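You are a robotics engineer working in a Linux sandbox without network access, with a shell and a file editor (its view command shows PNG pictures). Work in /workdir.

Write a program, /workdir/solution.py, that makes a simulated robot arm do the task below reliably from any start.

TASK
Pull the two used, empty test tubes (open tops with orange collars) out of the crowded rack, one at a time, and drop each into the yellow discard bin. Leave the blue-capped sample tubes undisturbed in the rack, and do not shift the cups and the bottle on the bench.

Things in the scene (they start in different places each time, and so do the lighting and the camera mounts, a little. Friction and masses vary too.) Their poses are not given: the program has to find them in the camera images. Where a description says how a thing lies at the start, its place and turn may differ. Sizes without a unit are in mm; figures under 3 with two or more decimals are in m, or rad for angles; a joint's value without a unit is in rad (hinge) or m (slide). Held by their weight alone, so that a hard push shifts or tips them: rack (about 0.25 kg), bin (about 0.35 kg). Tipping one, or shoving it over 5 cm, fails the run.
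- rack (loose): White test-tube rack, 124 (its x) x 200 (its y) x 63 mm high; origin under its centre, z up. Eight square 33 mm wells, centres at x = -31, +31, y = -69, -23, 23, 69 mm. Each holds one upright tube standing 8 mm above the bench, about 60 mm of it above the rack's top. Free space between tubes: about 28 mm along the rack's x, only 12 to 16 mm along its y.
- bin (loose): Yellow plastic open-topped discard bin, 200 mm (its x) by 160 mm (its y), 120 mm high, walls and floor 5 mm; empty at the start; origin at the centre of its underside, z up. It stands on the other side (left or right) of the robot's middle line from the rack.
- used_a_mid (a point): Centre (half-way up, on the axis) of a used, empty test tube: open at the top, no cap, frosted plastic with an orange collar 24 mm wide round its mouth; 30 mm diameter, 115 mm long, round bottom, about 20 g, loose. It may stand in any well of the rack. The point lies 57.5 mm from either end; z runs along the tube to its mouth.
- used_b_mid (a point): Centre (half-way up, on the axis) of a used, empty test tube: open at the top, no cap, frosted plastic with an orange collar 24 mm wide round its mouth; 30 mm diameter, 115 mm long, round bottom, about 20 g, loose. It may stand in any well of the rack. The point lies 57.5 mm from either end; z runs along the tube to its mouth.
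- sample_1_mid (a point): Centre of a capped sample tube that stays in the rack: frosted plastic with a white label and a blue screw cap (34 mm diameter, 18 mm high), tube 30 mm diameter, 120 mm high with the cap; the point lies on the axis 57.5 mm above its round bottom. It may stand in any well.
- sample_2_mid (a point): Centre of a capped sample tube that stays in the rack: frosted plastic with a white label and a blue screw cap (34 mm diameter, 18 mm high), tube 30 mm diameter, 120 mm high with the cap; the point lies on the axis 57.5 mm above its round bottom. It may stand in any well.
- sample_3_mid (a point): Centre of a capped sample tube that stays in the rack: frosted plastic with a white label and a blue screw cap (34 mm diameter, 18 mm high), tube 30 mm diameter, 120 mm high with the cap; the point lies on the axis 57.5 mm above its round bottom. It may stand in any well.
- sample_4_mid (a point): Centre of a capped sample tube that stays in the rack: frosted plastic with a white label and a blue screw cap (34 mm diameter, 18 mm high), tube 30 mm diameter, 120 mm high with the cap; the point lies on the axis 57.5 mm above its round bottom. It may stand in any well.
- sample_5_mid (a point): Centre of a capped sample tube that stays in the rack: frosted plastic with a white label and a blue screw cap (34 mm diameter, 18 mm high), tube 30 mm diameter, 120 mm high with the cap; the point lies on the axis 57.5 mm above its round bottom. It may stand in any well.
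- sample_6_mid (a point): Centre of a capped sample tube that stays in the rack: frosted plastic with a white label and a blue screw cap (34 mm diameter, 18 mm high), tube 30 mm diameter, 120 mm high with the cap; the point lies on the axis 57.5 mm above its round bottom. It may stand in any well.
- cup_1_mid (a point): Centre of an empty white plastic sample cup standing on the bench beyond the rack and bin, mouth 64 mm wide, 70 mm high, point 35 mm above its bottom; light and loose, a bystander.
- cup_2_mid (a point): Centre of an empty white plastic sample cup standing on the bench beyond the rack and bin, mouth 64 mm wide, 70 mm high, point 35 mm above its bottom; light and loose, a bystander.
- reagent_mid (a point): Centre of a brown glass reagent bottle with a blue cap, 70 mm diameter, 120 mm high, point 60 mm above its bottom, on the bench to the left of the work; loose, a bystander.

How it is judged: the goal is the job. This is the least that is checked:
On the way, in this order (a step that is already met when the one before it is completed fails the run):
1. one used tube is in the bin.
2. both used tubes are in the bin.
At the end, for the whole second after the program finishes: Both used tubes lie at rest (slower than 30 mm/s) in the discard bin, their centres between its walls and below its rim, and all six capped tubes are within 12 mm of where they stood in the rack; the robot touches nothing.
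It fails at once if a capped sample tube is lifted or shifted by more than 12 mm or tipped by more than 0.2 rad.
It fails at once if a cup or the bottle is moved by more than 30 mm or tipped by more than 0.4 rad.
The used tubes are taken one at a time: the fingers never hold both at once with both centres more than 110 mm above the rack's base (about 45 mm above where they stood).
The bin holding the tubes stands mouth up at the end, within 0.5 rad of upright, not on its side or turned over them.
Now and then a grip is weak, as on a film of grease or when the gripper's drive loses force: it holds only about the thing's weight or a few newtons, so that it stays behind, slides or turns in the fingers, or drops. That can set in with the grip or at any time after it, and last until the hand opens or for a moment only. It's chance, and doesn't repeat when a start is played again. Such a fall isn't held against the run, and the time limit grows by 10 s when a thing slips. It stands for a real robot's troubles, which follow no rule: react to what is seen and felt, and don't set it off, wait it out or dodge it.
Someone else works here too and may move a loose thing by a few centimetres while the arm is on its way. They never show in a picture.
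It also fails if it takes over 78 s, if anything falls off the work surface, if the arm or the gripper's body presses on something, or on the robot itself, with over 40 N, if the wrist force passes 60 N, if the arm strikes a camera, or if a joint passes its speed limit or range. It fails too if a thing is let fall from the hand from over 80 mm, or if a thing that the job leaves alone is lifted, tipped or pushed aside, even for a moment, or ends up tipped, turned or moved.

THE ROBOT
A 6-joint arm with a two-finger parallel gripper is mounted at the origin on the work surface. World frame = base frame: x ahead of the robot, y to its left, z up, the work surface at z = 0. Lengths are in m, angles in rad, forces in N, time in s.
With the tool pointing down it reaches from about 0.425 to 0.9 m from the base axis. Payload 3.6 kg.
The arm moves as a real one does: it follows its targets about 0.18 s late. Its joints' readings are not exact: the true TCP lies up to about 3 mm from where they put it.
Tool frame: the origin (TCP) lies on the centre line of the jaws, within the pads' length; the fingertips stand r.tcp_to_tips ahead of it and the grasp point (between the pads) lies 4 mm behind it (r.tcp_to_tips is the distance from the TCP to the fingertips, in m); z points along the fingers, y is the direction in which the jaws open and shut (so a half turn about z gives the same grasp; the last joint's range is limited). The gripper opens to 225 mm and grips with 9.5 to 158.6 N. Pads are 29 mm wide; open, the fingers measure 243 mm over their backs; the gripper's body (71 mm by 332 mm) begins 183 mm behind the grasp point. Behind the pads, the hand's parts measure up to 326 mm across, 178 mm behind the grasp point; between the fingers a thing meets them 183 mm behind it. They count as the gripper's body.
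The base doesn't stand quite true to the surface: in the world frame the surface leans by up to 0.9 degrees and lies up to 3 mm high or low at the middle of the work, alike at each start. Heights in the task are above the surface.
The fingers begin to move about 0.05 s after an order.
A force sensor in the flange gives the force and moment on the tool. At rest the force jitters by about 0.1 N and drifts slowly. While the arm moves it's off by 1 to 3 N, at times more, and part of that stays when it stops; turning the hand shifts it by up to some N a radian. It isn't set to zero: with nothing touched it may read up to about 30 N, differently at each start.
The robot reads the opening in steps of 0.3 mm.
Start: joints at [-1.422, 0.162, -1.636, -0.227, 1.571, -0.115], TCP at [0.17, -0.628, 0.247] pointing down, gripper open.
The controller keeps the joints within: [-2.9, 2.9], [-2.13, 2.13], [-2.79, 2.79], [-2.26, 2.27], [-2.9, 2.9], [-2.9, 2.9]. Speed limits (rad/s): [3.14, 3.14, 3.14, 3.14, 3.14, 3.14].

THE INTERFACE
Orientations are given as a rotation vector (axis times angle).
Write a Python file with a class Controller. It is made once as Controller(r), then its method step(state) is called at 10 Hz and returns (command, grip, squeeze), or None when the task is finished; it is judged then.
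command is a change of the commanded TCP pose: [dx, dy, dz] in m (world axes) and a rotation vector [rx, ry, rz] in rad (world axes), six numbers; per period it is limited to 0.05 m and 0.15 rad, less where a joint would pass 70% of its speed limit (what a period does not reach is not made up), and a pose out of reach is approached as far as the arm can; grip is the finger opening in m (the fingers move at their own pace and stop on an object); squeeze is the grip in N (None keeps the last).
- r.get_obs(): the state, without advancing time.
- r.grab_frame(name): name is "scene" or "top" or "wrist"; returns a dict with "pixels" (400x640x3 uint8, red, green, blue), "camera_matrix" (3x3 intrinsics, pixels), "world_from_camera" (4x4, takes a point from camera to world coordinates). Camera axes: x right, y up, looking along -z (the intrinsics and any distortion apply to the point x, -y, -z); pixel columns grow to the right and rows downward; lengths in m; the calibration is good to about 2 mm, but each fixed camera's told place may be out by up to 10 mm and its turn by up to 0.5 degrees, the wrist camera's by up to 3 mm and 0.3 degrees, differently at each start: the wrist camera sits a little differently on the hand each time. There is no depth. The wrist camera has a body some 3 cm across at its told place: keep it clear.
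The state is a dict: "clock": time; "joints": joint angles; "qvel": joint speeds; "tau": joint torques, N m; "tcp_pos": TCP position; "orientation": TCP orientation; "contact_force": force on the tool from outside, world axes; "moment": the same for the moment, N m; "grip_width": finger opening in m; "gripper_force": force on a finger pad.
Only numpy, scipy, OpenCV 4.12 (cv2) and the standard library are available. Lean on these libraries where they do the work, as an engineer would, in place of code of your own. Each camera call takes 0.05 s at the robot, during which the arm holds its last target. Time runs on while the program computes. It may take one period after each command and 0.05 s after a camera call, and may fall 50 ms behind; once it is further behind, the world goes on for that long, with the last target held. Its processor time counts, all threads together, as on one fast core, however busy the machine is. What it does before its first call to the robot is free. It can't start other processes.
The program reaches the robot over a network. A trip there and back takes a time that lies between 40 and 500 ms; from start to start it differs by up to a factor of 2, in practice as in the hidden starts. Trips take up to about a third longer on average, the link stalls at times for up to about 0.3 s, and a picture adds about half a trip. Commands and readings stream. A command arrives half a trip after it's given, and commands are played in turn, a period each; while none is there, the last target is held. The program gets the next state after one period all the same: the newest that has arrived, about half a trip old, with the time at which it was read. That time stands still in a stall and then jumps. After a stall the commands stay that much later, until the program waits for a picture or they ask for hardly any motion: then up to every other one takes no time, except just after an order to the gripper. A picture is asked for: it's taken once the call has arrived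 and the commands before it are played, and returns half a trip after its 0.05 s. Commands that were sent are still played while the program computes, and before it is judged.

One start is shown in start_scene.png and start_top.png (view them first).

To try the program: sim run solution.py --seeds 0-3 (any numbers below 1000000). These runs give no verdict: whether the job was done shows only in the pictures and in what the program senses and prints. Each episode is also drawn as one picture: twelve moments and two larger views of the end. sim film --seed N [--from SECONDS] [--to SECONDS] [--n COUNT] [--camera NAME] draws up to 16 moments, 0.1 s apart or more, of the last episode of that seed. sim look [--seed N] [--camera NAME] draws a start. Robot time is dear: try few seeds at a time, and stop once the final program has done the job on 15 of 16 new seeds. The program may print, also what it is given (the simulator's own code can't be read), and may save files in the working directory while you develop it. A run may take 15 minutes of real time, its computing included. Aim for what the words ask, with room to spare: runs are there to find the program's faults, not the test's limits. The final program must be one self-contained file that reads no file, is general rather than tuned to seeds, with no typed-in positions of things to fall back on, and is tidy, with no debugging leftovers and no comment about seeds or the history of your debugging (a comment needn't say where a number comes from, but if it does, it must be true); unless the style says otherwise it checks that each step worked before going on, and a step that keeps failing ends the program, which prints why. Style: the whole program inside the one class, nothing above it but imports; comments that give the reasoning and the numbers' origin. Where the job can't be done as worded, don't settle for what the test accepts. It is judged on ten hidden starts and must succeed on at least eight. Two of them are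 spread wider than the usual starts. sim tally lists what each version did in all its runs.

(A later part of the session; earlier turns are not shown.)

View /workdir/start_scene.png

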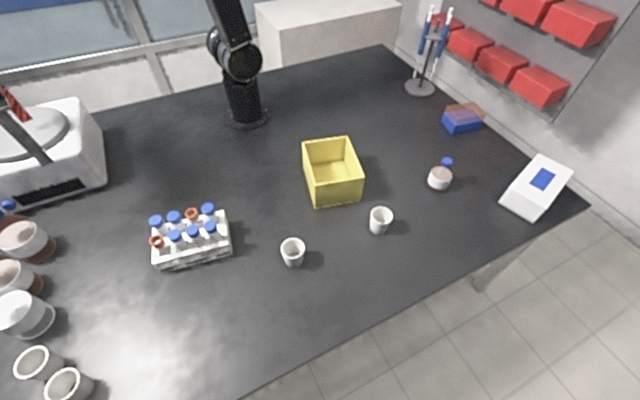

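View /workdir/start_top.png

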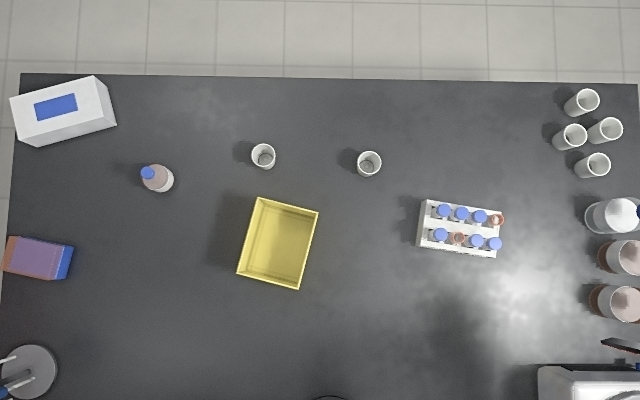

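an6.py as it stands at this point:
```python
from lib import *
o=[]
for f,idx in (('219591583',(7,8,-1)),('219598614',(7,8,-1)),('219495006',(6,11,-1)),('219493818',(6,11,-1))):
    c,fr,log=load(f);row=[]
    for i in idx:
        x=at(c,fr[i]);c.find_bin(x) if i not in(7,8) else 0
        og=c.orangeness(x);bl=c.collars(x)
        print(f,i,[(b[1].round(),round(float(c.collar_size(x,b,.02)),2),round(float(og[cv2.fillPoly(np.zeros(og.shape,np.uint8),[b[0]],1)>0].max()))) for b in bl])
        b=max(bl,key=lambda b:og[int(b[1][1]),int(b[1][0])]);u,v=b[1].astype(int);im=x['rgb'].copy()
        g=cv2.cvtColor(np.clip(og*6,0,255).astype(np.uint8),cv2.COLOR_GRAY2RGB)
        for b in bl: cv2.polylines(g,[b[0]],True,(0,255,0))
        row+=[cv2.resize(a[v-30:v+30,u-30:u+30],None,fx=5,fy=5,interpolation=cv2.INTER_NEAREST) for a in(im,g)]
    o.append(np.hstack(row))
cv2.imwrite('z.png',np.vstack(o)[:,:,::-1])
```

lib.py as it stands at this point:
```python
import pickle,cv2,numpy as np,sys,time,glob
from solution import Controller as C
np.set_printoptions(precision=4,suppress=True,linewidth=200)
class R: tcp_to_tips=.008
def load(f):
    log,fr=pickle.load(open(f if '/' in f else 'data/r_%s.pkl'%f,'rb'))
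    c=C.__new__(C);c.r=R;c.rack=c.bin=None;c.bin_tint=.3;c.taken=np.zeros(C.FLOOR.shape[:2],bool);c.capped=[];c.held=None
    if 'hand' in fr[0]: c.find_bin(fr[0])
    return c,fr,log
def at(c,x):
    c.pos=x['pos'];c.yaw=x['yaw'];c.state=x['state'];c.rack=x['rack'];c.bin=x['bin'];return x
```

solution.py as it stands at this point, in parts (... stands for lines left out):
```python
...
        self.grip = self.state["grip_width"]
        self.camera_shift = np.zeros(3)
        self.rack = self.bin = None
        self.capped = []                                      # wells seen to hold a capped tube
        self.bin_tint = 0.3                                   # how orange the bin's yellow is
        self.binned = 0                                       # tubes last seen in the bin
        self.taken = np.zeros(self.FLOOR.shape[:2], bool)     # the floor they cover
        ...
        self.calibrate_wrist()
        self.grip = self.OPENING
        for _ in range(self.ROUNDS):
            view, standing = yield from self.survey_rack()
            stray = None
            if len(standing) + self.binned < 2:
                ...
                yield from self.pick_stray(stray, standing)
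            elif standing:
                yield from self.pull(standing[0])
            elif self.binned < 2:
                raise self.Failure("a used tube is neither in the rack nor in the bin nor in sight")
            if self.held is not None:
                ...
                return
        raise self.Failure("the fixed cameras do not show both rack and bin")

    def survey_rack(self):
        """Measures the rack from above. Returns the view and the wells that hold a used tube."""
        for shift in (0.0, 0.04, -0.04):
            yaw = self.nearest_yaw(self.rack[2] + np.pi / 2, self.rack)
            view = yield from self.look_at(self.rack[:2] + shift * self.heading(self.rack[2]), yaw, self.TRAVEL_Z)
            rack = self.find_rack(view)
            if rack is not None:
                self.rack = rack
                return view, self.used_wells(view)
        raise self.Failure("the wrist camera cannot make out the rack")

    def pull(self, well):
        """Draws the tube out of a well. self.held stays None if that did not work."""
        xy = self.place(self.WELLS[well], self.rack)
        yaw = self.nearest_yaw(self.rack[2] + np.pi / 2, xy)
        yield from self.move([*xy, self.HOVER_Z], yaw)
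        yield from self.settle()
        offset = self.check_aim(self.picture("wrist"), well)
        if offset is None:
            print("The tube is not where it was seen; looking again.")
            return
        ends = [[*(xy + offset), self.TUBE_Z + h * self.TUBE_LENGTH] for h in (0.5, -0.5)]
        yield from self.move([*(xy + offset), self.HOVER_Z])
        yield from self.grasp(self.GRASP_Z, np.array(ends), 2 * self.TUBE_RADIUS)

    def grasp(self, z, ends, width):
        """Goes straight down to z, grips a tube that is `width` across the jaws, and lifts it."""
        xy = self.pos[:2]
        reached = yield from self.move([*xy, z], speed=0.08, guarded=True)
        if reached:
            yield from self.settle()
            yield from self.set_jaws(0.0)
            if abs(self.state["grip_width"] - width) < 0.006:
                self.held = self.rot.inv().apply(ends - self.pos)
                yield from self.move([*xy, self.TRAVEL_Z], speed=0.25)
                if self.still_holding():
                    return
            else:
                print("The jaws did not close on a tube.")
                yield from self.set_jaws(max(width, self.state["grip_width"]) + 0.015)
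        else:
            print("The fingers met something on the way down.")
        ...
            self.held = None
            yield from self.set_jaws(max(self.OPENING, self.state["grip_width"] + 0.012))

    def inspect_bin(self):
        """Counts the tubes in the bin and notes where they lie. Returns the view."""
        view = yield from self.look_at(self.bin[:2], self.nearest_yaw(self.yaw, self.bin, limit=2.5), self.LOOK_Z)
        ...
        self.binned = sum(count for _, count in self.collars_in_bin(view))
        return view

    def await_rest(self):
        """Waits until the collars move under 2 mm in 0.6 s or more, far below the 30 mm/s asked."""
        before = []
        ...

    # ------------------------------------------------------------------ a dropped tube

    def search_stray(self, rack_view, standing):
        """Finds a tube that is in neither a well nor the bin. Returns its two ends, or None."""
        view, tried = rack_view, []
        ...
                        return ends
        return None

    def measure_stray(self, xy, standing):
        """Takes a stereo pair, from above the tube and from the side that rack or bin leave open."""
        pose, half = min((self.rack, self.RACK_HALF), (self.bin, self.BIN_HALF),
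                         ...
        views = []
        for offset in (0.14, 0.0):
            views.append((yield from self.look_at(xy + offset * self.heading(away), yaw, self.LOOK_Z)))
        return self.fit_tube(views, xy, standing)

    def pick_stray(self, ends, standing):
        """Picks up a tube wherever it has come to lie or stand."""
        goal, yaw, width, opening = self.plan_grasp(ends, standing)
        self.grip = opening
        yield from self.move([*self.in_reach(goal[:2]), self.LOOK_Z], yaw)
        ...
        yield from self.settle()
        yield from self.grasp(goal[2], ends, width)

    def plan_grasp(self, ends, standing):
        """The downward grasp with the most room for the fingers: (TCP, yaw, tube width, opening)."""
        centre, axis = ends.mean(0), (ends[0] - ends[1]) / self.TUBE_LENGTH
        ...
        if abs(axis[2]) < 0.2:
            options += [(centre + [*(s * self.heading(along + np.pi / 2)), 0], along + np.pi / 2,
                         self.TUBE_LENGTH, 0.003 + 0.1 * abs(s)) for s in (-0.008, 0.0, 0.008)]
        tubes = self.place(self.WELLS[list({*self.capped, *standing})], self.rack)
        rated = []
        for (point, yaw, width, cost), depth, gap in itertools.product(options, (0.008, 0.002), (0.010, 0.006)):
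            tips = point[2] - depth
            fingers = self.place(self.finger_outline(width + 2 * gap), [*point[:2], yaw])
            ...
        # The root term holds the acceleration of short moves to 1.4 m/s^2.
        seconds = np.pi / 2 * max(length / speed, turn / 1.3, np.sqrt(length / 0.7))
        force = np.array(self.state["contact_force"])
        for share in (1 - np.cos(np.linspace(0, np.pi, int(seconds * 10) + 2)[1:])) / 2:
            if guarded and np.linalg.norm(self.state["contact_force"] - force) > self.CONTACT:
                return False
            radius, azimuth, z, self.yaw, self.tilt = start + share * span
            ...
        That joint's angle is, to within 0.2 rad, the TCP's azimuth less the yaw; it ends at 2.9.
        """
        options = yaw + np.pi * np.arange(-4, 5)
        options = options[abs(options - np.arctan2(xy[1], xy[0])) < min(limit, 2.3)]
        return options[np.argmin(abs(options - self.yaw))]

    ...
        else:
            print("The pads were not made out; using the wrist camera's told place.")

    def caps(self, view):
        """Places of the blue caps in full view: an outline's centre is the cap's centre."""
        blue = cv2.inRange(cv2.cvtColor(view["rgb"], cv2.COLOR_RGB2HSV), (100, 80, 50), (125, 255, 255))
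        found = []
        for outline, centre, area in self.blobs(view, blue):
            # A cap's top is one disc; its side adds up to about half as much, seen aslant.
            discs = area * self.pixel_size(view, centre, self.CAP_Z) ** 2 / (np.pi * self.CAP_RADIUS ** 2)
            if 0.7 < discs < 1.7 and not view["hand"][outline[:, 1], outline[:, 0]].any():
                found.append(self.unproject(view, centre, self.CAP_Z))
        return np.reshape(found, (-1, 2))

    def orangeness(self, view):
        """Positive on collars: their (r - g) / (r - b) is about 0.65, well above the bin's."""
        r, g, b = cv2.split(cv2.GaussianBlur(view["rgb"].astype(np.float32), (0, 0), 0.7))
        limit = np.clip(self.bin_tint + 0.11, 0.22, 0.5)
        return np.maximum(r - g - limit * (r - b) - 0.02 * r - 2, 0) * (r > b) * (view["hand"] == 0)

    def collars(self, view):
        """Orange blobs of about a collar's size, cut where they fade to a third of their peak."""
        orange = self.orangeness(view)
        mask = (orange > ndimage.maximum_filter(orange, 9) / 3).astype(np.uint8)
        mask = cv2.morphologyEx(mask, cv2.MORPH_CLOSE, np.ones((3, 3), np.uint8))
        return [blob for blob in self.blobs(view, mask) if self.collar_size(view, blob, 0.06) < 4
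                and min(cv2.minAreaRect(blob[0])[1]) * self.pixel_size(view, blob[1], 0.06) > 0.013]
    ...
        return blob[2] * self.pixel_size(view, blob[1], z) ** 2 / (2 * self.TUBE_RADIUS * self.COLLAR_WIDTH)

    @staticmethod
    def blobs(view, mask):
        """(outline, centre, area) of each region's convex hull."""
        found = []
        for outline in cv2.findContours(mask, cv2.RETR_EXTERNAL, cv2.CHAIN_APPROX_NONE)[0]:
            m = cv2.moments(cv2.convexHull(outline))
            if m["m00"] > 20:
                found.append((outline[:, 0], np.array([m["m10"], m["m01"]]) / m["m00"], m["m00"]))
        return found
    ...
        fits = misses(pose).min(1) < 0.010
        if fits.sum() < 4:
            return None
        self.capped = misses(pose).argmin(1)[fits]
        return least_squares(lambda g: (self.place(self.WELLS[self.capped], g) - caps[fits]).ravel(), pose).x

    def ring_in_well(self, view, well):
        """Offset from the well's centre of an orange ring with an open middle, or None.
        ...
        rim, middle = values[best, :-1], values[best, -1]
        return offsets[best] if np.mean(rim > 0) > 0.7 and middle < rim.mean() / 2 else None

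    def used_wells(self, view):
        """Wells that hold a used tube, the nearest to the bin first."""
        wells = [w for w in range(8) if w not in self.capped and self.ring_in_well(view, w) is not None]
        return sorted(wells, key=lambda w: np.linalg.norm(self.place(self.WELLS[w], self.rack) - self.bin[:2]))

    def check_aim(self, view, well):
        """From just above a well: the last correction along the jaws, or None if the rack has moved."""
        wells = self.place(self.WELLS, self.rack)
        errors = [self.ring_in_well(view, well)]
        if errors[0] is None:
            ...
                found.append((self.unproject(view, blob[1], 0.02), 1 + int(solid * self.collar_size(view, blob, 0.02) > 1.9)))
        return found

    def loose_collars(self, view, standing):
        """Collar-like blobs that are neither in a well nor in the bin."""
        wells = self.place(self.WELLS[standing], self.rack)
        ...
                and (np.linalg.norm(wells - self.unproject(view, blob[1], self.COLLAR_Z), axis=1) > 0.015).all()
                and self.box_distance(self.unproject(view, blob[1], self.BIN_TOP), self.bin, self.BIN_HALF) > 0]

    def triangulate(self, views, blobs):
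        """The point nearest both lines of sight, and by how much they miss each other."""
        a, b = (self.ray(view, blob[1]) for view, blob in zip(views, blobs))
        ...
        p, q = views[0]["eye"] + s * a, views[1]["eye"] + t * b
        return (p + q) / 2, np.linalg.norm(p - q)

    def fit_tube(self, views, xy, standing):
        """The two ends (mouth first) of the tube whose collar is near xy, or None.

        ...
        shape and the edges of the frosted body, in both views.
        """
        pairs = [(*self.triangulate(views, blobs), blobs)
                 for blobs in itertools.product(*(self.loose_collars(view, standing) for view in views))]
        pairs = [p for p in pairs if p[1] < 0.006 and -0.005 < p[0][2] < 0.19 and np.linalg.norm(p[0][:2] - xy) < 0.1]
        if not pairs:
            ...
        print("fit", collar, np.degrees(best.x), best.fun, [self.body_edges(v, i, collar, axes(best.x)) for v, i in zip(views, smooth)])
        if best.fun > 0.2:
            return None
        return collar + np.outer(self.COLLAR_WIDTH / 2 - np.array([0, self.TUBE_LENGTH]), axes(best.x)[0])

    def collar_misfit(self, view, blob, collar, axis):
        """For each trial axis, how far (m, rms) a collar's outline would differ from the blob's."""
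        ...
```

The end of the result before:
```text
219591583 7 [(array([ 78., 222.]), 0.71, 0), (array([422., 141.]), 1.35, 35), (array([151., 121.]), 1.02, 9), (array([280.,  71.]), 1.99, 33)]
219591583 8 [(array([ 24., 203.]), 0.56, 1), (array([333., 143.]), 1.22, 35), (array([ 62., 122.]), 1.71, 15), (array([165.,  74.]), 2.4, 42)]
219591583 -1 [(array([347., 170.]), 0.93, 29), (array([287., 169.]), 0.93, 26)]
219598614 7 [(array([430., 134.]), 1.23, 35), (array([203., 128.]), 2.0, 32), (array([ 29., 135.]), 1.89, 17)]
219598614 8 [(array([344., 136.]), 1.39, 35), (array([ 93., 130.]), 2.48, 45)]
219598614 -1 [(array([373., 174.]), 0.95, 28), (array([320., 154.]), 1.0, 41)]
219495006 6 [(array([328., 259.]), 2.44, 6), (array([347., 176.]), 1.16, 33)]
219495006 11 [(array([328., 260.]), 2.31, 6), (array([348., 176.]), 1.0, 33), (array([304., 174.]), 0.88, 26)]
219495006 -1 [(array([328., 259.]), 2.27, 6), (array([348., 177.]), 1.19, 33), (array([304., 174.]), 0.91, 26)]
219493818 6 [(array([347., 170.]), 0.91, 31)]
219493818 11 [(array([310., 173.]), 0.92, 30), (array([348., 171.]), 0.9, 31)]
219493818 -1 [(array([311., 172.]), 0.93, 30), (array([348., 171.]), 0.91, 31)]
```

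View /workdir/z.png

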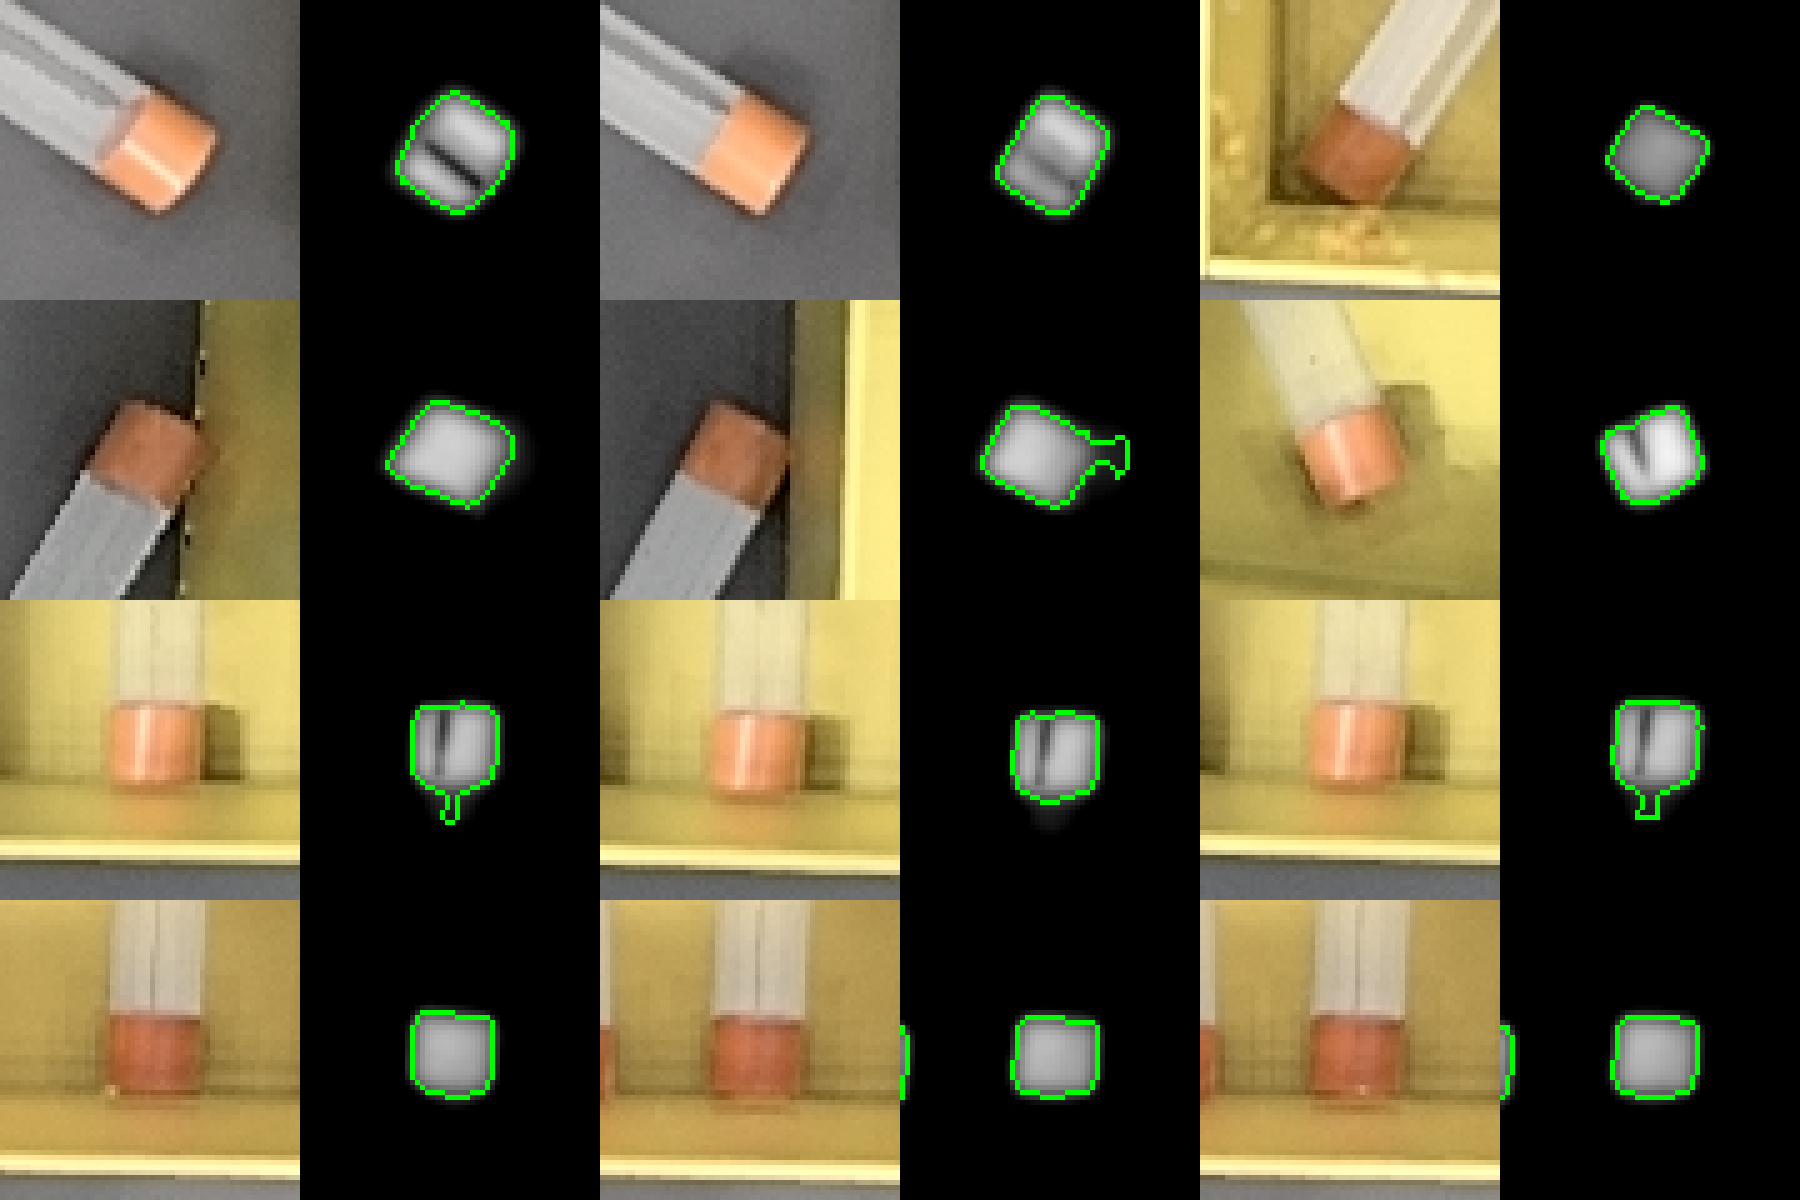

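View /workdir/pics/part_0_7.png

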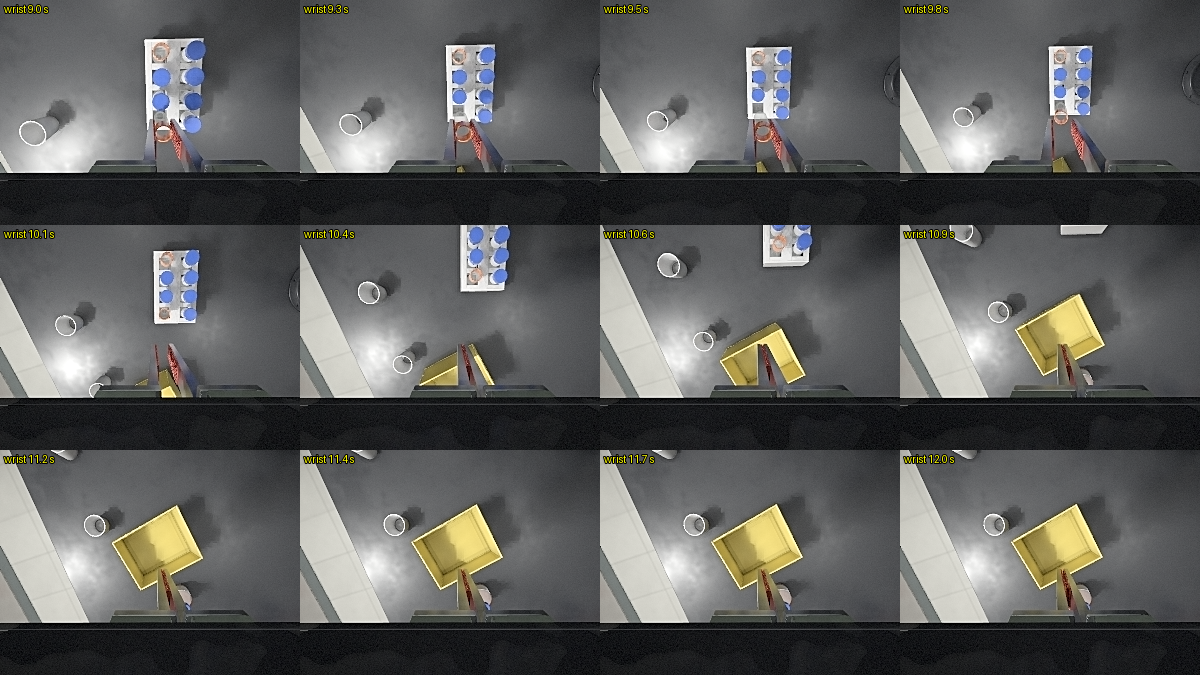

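```bash
cd /workdir; python3 - <<'E'
s=open('solution.py').read()
def rep(a,b):
    global s
    assert s.count(a)==1,a
    s=s.replace(a,b)
def between(a,b,new):
    global s
    i=s.index(a);j=s.index(b,i) if b else len(s)
    s=s[:i]+new+s[j:]
rep('''        self.capped = []                                      # wells seen to hold a capped tube
''','''        self.standing = []                                    # wells that hold a used tube
''')
between('            view, standing = yield from self.survey_rack()','            elif self.binned < 2','''            view = yield from self.survey_rack()
            stray = None
            if len(self.standing) + self.binned < 2:
                stray = yield from self.search_stray(view)
            if stray is not None:
                yield from self.pick_stray(stray)
            elif self.standing:
                yield from self.pull(self.standing.pop(0))
''')
between('    def survey_rack','    def pull','''    def survey_rack(self):
        """Measures the rack from above and notes which wells hold a used tube. Returns the view."""
        # Should the fingers be in the way, the next picture is taken from a little to one side.
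        for shift in (0.0, 0.04, -0.04):
            yaw = self.nearest_yaw(self.rack[2] + np.pi / 2, self.rack)
            view = yield from self.look_at(self.rack[:2] + shift * self.heading(self.rack[2]), yaw, self.TRAVEL_Z)
            rack = self.find_rack(view)
            if rack is None:
                continue
            self.rack = rack
            tops = self.project(view, self.at_height(self.place(self.WELLS, rack), self.COLLAR_Z))
            if not self.sample(view["hand"], tops).any():
                break
        # If a dropped tube hides the caps the old pose stands; check_aim vets it before any pull.
        wells = [w for w in range(len(self.WELLS)) if self.ring_in_well(view, w) is not None]
        self.standing = sorted(wells, key=lambda w: np.hypot(*(self.place(self.WELLS[w], self.rack) - self.bin[:2])))
        return view

''')
between('    def inspect_bin','    def await_rest','''    def inspect_bin(self, aside=0.0):
        """Counts the tubes in the bin and notes where they lie. Returns the view."""
        yaw = self.nearest_yaw(self.yaw, self.bin, limit=2.3)
        view = yield from self.look_at(self.bin[:2] + aside * self.heading(self.bin[2]), yaw, self.LOOK_Z)
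        self.grip = self.OPENING
        self.update_bin(view)
        self.binned = min(sum(count for _, count in self.collars_in_bin(view)), 2 - len(self.standing))
        return view

''')
s=s.replace('limit=2.5','limit=2.3').replace('< min(limit, 2.3)','< limit')
between('    def search_stray','    def measure_stray','''    def search_stray(self, view):
        """Finds a tube that is in neither a well nor the bin. Returns its two ends, or None."""
        tried = []
        ends = yield from self.examine(view, tried)
        if ends is not None:
            return ends
        # Off centre this time: a tube standing in the bin is only a faint ring from straight above.
        view = yield from self.inspect_bin(aside=0.06)
        if len(self.standing) + self.binned >= 2:
            return None
        ends = yield from self.examine(view, tried)
        # Then beyond the bin, between it and the rack, and beyond the rack.
        onward = 0.15 * (self.bin - self.rack)[:2] / np.hypot(*(self.bin - self.rack)[:2])
        for xy in (self.bin[:2] + onward, (self.bin + self.rack)[:2] / 2, self.rack[:2] - onward):
            if ends is None:
                view = yield from self.look_at(xy, self.nearest_yaw(self.yaw, xy), self.TRAVEL_Z)
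                ends = yield from self.examine(view, tried)
        return ends

    def examine(self, view, tried):
        """Measures each new collar-like spot in a view until one proves to be a tube."""
        for blob in self.loose_collars(view):
            xy = self.unproject(view, blob[1], 0.04)
            # Further off than 0.35 m it is more likely the bench's own orange and brown things.
            near = min(np.hypot(*(xy - self.rack[:2])), np.hypot(*(xy - self.bin[:2]))) < 0.35
            if near and all(np.hypot(*(xy - old)) > 0.03 for old in tried):
                tried.append(xy)
                ends = yield from self.measure_stray(xy)
                if ends is not None:
                    return ends
        return None

''')
rep('def measure_stray(self, xy, standing)','def measure_stray(self, xy)')
rep('self.fit_tube(views, xy, standing)','self.fit_tube(views, xy)')
rep('def fit_tube(self, views, xy, standing)','def fit_tube(self, views, xy)')
rep('self.loose_collars(view, standing) for','self.loose_collars(view) for')
rep('def pick_stray(self, ends, standing)','def pick_stray(self, ends)')
rep('self.plan_grasp(ends, standing)','self.plan_grasp(ends)')
rep('def plan_grasp(self, ends, standing)','def plan_grasp(self, ends)')
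rep('self.place(self.WELLS[list({*self.capped, *standing})], self.rack)','self.place(self.WELLS, self.rack)')
rep('(0.008, 0.002), (0.010','(0.007, 0.002), (0.010')
rep('''        yield from self.settle()
        yield from self.grasp(goal[2], ends, width)
''','''        yield from self.settle()
        # The tube may have rolled on: its collar must still be where it was measured.
        view = self.picture("wrist")
        collar = ends[0] + (ends[1] - ends[0]) * self.COLLAR_WIDTH / 2 / self.TUBE_LENGTH
        pixel = self.project(view, collar)
        misses = [np.hypot(*(blob[1] - pixel)) * self.pixel_size(view, pixel, collar[2]) for blob in self.collars(view)]
        if min(misses, default=1.0) < 0.010 or self.sample(view["hand"], pixel[None]).any():
            yield from self.grasp(goal[2], ends, width)
        else:
            print("The dropped tube has moved; looking again.")
''')
rep('''        for share in (1 - np.cos(np.linspace(0, np.pi, int(seconds * 10) + 2)[1:])) / 2:
''','''        shares = (1 - np.cos(np.linspace(0, np.pi, int(seconds * 10) + 2)[1:])) / 2
        # A guard stays on for three more periods, as the arm and its readings lag behind.
        for share in np.r_[shares, np.ones(3 if guarded else 0)]:
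''')
between('    def caps(self','    def orangeness','''    def caps(self, view):
        """Places of the blue caps in full view: an outline's centre is the cap's centre."""
        blue = cv2.inRange(cv2.cvtColor(view["rgb"], cv2.COLOR_RGB2HSV), (100, 80, 50), (125, 255, 255))
        # Seen aslant, neighbours touch; paring 7 mm off all round parts them.
        pare = 0.007 / self.pixel_size(view, view["K"][:2, 2], self.CAP_Z)
        cores = (cv2.distanceTransform(blue, cv2.DIST_L2, 5) > pare).astype(np.uint8)
        to_hand = cv2.distanceTransform(1 - view["hand"], cv2.DIST_L2, 5)
        found = []
        for outline, centre, area in self.blobs(cores):
            radius = (np.sqrt(area / np.pi) + pare) * self.pixel_size(view, centre, self.CAP_Z)
            if 0.8 < radius / self.CAP_RADIUS < 1.3 and to_hand[outline[:, 1], outline[:, 0]].min() > pare:
                found.append(self.unproject(view, centre, self.CAP_Z))
        return np.reshape(found, (-1, 2))

''')
s=s.replace('self.blobs(view, ','self.blobs(').replace('def blobs(view, mask)','def blobs(mask)').replace('m["m00"] > 20','m["m00"] > 12')
rep('''        """Orange blobs of about a collar's size, cut where they fade to a third of their peak."""''','''        """Orange blobs of about a collar's size."""''')
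rep('''        mask = (orange > ndimage.maximum_filter(orange, 9) / 3).astype(np.uint8)
''','''        # Cutting at a third of the nearby peak drops the blur and the mirror images in the bin's walls.
        mask = (orange > ndimage.maximum_filter(orange, 25) / 3).astype(np.uint8)
''')
rep('''        self.capped = misses(pose).argmin(1)[fits]
        return least_squares(lambda g: (self.place(self.WELLS[self.capped], g) - caps[fits]).ravel(), pose).x
''','''        wells = self.WELLS[misses(pose).argmin(1)[fits]]
        return least_squares(lambda g: (self.place(wells, g) - caps[fits]).ravel(), pose).x
''')
between('    def used_wells','    def check_aim','')
between('    def loose_collars','    def triangulate','''    def loose_collars(self, view):
        """Collar-like blobs that are neither in a well nor in the bin, the most orange first."""
        wells = self.place(self.WELLS[self.standing], self.rack)
        orange = self.orangeness(view)
        rated = [(orange[cv2.fillPoly(np.zeros_like(view["hand"]), [blob[0]], 1) > 0].max(), blob)
                 for blob in self.collars(view) if 0.4 < self.collar_size(view, blob, 0.06) < 2.2
                 and (np.linalg.norm(wells - self.unproject(view, blob[1], self.COLLAR_Z), axis=1) > 0.015).all()
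                 and self.box_distance(self.unproject(view, blob[1], self.BIN_TOP), self.bin, self.BIN_HALF) > 0]
        # Collars peak at 25 or more; the brown bottle mostly stays under 15.
        return [blob for peak, blob in sorted(rated, key=lambda pair: -pair[0]) if peak > 15]

''')
rep('''        return collar + np.outer(self.COLLAR_WIDTH / 2 - np.array([0, self.TUBE_LENGTH]), axes(best.x)[0])
''','''        # Nearly level at the height of its own radius, it lies flat on the bench.
        flat = collar[2] < 0.027 and abs(best.x[1]) < 0.2
        axis = axes([best.x[0], 0.0 if flat else best.x[1]])[0]
        return collar + np.outer(self.COLLAR_WIDTH / 2 - np.array([0, self.TUBE_LENGTH]), axis)
''')
open('solution.py','w').write(s)
E
python3 an6.py
mkdir -p tops; for s in $(seq 100 159); do p=$(sim look --seed $s --camera top | awk '{print $2}'); mv $p tops/$s.png; done
cat > an7.py <<'E'
from lib import *
c,fr,log=load('219495006');base=fr[0];o=[]
for f in sorted(glob.glob('tops/*.png')):
    x=dict(base,rgb=cv2.imread(f)[:,:,::-1].copy());c.rack=c.bin=None
    b=c.find_bin(x);r=c.find_rack(x)
    if b is None or r is None: print(f,'FAIL',b,r);continue
    n=(c.distances(c.caps(x),c.place(c.WELLS,r)).min(1)<.01).sum()
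    w=lambda a:(a+np.pi/2)%np.pi-np.pi/2
    print(f,n,'rack %.2f %.2f %.2f r=%.2f'%(*r[:2],w(r[2]),np.hypot(*r[:2])),'bin %.2f %.2f %.2f r=%.2f'%(*b[:2],w(b[2]),np.hypot(*b[:2])),'tint %.2f'%c.bin_tint)
    im=x['rgb'].copy()
    for u in c.project(x,c.at_height(c.place(c.WELLS,r),.119)): cv2.circle(im,tuple(u.round().astype(int)),2,(0,255,0),-1)
    cv2.polylines(im,[c.project(x,c.bin_corners(b,.12)).round().astype(np.int32)],True,(255,0,255))
    o.append(cv2.resize(im[120:340,150:530],(304,176),interpolation=cv2.INTER_AREA))
while len(o)%6:o.append(o[0]*0)
cv2.imwrite('m.png',np.vstack([np.hstack(o[i:i+6]) for i in range(0,len(o),6)])[:,:,::-1])
E
python3 an7.py
```

View /workdir/m.png

```text
219591583 7 [(array([ 78., 221.]), 0.56, 0), (array([422., 141.]), 1.29, 35), (array([152., 122.]), 0.87, 9), (array([280.,  71.]), 1.93, 33)]
219591583 8 [(array([ 25., 203.]), 0.38, 1), (array([333., 143.]), 1.17, 35), (array([ 63., 122.]), 1.37, 15), (array([165.,  74.]), 2.26, 42)]
219591583 -1 [(array([347., 170.]), 0.87, 29), (array([287., 168.]), 0.89, 26)]
219598614 7 [(array([ 35., 254.]), 0.37, 1), (array([  6., 206.]), 1.93, 2), (array([430., 134.]), 1.17, 35), (array([203., 128.]), 1.97, 32), (array([ 30., 136.]), 1.5, 17)]
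219598614 8 [(array([341., 136.]), 1.05, 35), (array([ 93., 130.]), 2.38, 45)]
219598614 -1 [(array([373., 174.]), 0.93, 28), (array([320., 154.]), 0.98, 41)]
219495006 6 [(array([328., 259.]), 2.38, 6), (array([347., 175.]), 0.96, 33)]
219495006 11 [(array([327., 260.]), 2.22, 6), (array([348., 176.]), 0.95, 33), (array([304., 174.]), 0.85, 26)]
219495006 -1 [(array([328., 260.]), 2.23, 6), (array([348., 176.]), 0.96, 33), (array([304., 174.]), 0.88, 26)]
219493818 6 [(array([347., 170.]), 0.88, 31)]
219493818 11 [(array([310., 172.]), 0.87, 30), (array([348., 171.]), 0.86, 31)]
219493818 -1 [(array([311., 172.]), 0.89, 30), (array([348., 171.]), 0.9, 31)]
tops/100.png 6 rack 0.53 0.23 0.06 r=0.57 bin 0.55 -0.14 0.30 r=0.56 tint 0.10
tops/101.png 6 rack 0.49 -0.17 0.05 r=0.52 bin 0.70 0.12 -0.06 r=0.71 tint 0.21
tops/102.png 6 rack 0.58 0.09 -0.64 r=0.59 bin 0.47 -0.22 0.10 r=0.52 tint 0.11
tops/103.png 6 rack 0.49 -0.21 0.48 r=0.53 bin 0.64 0.14 0.12 r=0.65 tint 0.17
tops/104.png 6 rack 0.50 0.15 -0.08 r=0.53 bin 0.55 -0.18 -0.02 r=0.58 tint 0.12
tops/105.png 6 rack 0.48 0.08 -0.32 r=0.49 bin 0.63 -0.24 0.05 r=0.67 tint 0.18
tops/106.png 6 rack 0.65 -0.13 0.41 r=0.66 bin 0.55 0.16 -0.10 r=0.58 tint 0.19
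tops/107.png 6 rack 0.62 0.11 -0.14 r=0.62 bin 0.49 -0.35 0.32 r=0.61 tint 0.17
tops/108.png 6 rack 0.51 0.24 0.38 r=0.57 bin 0.54 -0.27 0.24 r=0.60 tint 0.13
tops/109.png 6 rack 0.64 -0.22 -0.26 r=0.68 bin 0.62 0.28 0.01 r=0.68 tint 0.19
tops/110.png 5 rack 0.43 -0.24 -0.01 r=0.49 bin 0.56 0.03 0.16 r=0.56 tint 0.21
tops/111.png 6 rack 0.56 0.13 -0.16 r=0.58 bin 0.60 -0.35 0.30 r=0.70 tint 0.26
tops/112.png 6 rack 0.55 0.29 -0.53 r=0.62 bin 0.61 -0.21 -0.12 r=0.64 tint 0.21
tops/113.png 6 rack 0.48 -0.03 -0.08 r=0.49 bin 0.61 -0.26 -0.17 r=0.66 tint 0.22
tops/114.png 6 rack 0.50 -0.25 -0.26 r=0.56 bin 0.61 0.16 0.03 r=0.63 tint 0.07
tops/115.png 6 rack 0.64 -0.31 0.57 r=0.71 bin 0.63 0.28 -0.01 r=0.69 tint 0.17
tops/116.png 6 rack 0.62 0.26 0.32 r=0.67 bin 0.44 -0.09 0.09 r=0.45 tint 0.25
tops/117.png 6 rack 0.56 0.18 -0.13 r=0.58 bin 0.63 -0.22 -0.03 r=0.67 tint 0.24
tops/118.png 6 rack 0.62 -0.23 -0.24 r=0.66 bin 0.61 0.29 0.34 r=0.67 tint 0.30
tops/119.png 6 rack 0.56 0.08 -0.08 r=0.57 bin 0.68 -0.25 -0.26 r=0.73 tint 0.12
tops/120.png 6 rack 0.54 0.19 0.52 r=0.57 bin 0.50 -0.13 -0.07 r=0.52 tint 0.26
tops/121.png 6 rack 0.59 0.03 -0.23 r=0.59 bin 0.59 -0.24 -0.01 r=0.64 tint 0.09
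tops/122.png 6 rack 0.66 0.10 -0.38 r=0.67 bin 0.49 -0.17 -0.20 r=0.52 tint 0.23
tops/123.png 6 rack 0.51 -0.16 -0.19 r=0.53 bin 0.53 0.12 -0.09 r=0.54 tint 0.21
tops/124.png 6 rack 0.67 -0.10 0.32 r=0.68 bin 0.62 0.21 0.09 r=0.66 tint 0.07
tops/125.png 6 rack 0.66 0.25 -0.33 r=0.71 bin 0.43 -0.26 0.28 r=0.50 tint 0.13
tops/126.png 6 rack 0.48 0.13 0.63 r=0.50 bin 0.44 -0.37 0.28 r=0.57 tint 0.31
tops/127.png 6 rack 0.46 0.23 0.30 r=0.51 bin 0.50 -0.22 0.21 r=0.55 tint 0.27
tops/128.png 6 rack 0.59 -0.29 0.12 r=0.66 bin 0.51 0.09 0.24 r=0.52 tint 0.26
tops/129.png 6 rack 0.64 -0.19 0.10 r=0.66 bin 0.41 0.18 -0.03 r=0.44 tint 0.27
tops/130.png 6 rack 0.62 -0.30 0.05 r=0.69 bin 0.51 0.20 0.02 r=0.55 tint 0.06
tops/131.png 6 rack 0.64 0.12 -0.24 r=0.65 bin 0.42 -0.24 0.06 r=0.48 tint 0.14
tops/132.png 6 rack 0.49 -0.16 0.64 r=0.51 bin 0.60 0.24 0.33 r=0.65 tint 0.10
tops/133.png 6 rack 0.56 0.08 -0.26 r=0.56 bin 0.46 -0.22 0.26 r=0.51 tint 0.22
tops/134.png 6 rack 0.65 -0.17 0.16 r=0.67 bin 0.64 0.08 0.14 r=0.65 tint 0.24
tops/135.png 6 rack 0.61 0.20 0.20 r=0.64 bin 0.45 -0.20 0.05 r=0.49 tint 0.18
tops/136.png 6 rack 0.52 0.22 0.34 r=0.57 bin 0.62 -0.29 -0.14 r=0.68 tint 0.22
tops/137.png 6 rack 0.57 0.14 0.35 r=0.59 bin 0.45 -0.22 -0.06 r=0.50 tint 0.15
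tops/138.png 6 rack 0.54 0.09 0.07 r=0.55 bin 0.46 -0.17 -0.15 r=0.49 tint 0.29
tops/139.png 6 rack 0.57 0.14 -0.48 r=0.59 bin 0.65 -0.30 -0.17 r=0.71 tint 0.23
tops/140.png 6 rack 0.49 0.30 -0.26 r=0.57 bin 0.51 -0.15 -0.14 r=0.53 tint 0.25
tops/141.png 6 rack 0.59 -0.31 -0.43 r=0.66 bin 0.49 0.12 -0.10 r=0.50 tint 0.24
tops/142.png 6 rack 0.67 -0.14 0.30 r=0.68 bin 0.57 0.12 -0.11 r=0.58 tint 0.27
tops/143.png 6 rack 0.65 0.11 -0.38 r=0.66 bin 0.55 -0.19 -0.18 r=0.58 tint 0.16
tops/144.png 6 rack 0.46 -0.30 -0.33 r=0.55 bin 0.61 0.11 0.24 r=0.62 tint 0.25
tops/145.png 6 rack 0.42 0.14 0.24 r=0.44 bin 0.61 -0.16 0.21 r=0.63 tint 0.09
tops/146.png 6 rack 0.58 0.12 -0.52 r=0.59 bin 0.52 -0.22 0.17 r=0.56 tint 0.11
tops/147.png FAIL [0.5246 0.1119 0.1595] None
tops/148.png 6 rack 0.53 -0.14 -0.04 r=0.55 bin 0.46 0.09 -0.11 r=0.47 tint 0.24
tops/149.png 6 rack 0.52 0.02 0.30 r=0.52 bin 0.54 -0.31 0.31 r=0.62 tint 0.24
tops/150.png 6 rack 0.57 0.13 -0.01 r=0.58 bin 0.65 -0.19 -0.23 r=0.67 tint 0.11
tops/151.png 6 rack 0.56 -0.16 -0.03 r=0.58 bin 0.45 0.05 0.25 r=0.45 tint 0.04
tops/152.png 6 rack 0.48 -0.22 0.28 r=0.53 bin 0.60 0.20 -0.02 r=0.64 tint 0.17
tops/153.png 6 rack 0.59 0.19 0.19 r=0.62 bin 0.58 -0.07 0.07 r=0.58 tint 0.06
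tops/154.png 6 rack 0.54 0.19 -0.04 r=0.57 bin 0.63 -0.20 0.26 r=0.66 tint 0.05
tops/155.png 6 rack 0.47 0.28 0.16 r=0.55 bin 0.39 -0.19 0.24 r=0.43 tint 0.30
tops/156.png 5 rack 0.62 -0.15 -0.50 r=0.64 bin 0.45 0.06 0.20 r=0.45 tint 0.19
tops/157.png 6 rack 0.63 -0.15 -0.40 r=0.65 bin 0.51 0.27 0.15 r=0.58 tint 0.26
tops/158.png 6 rack 0.59 -0.24 -0.18 r=0.64 bin 0.66 0.17 0.33 r=0.68 tint 0.09
tops/159.png 6 rack 0.61 -0.16 -0.20 r=0.63 bin 0.50 0.18 0.28 r=0.54 tint 0.30
```

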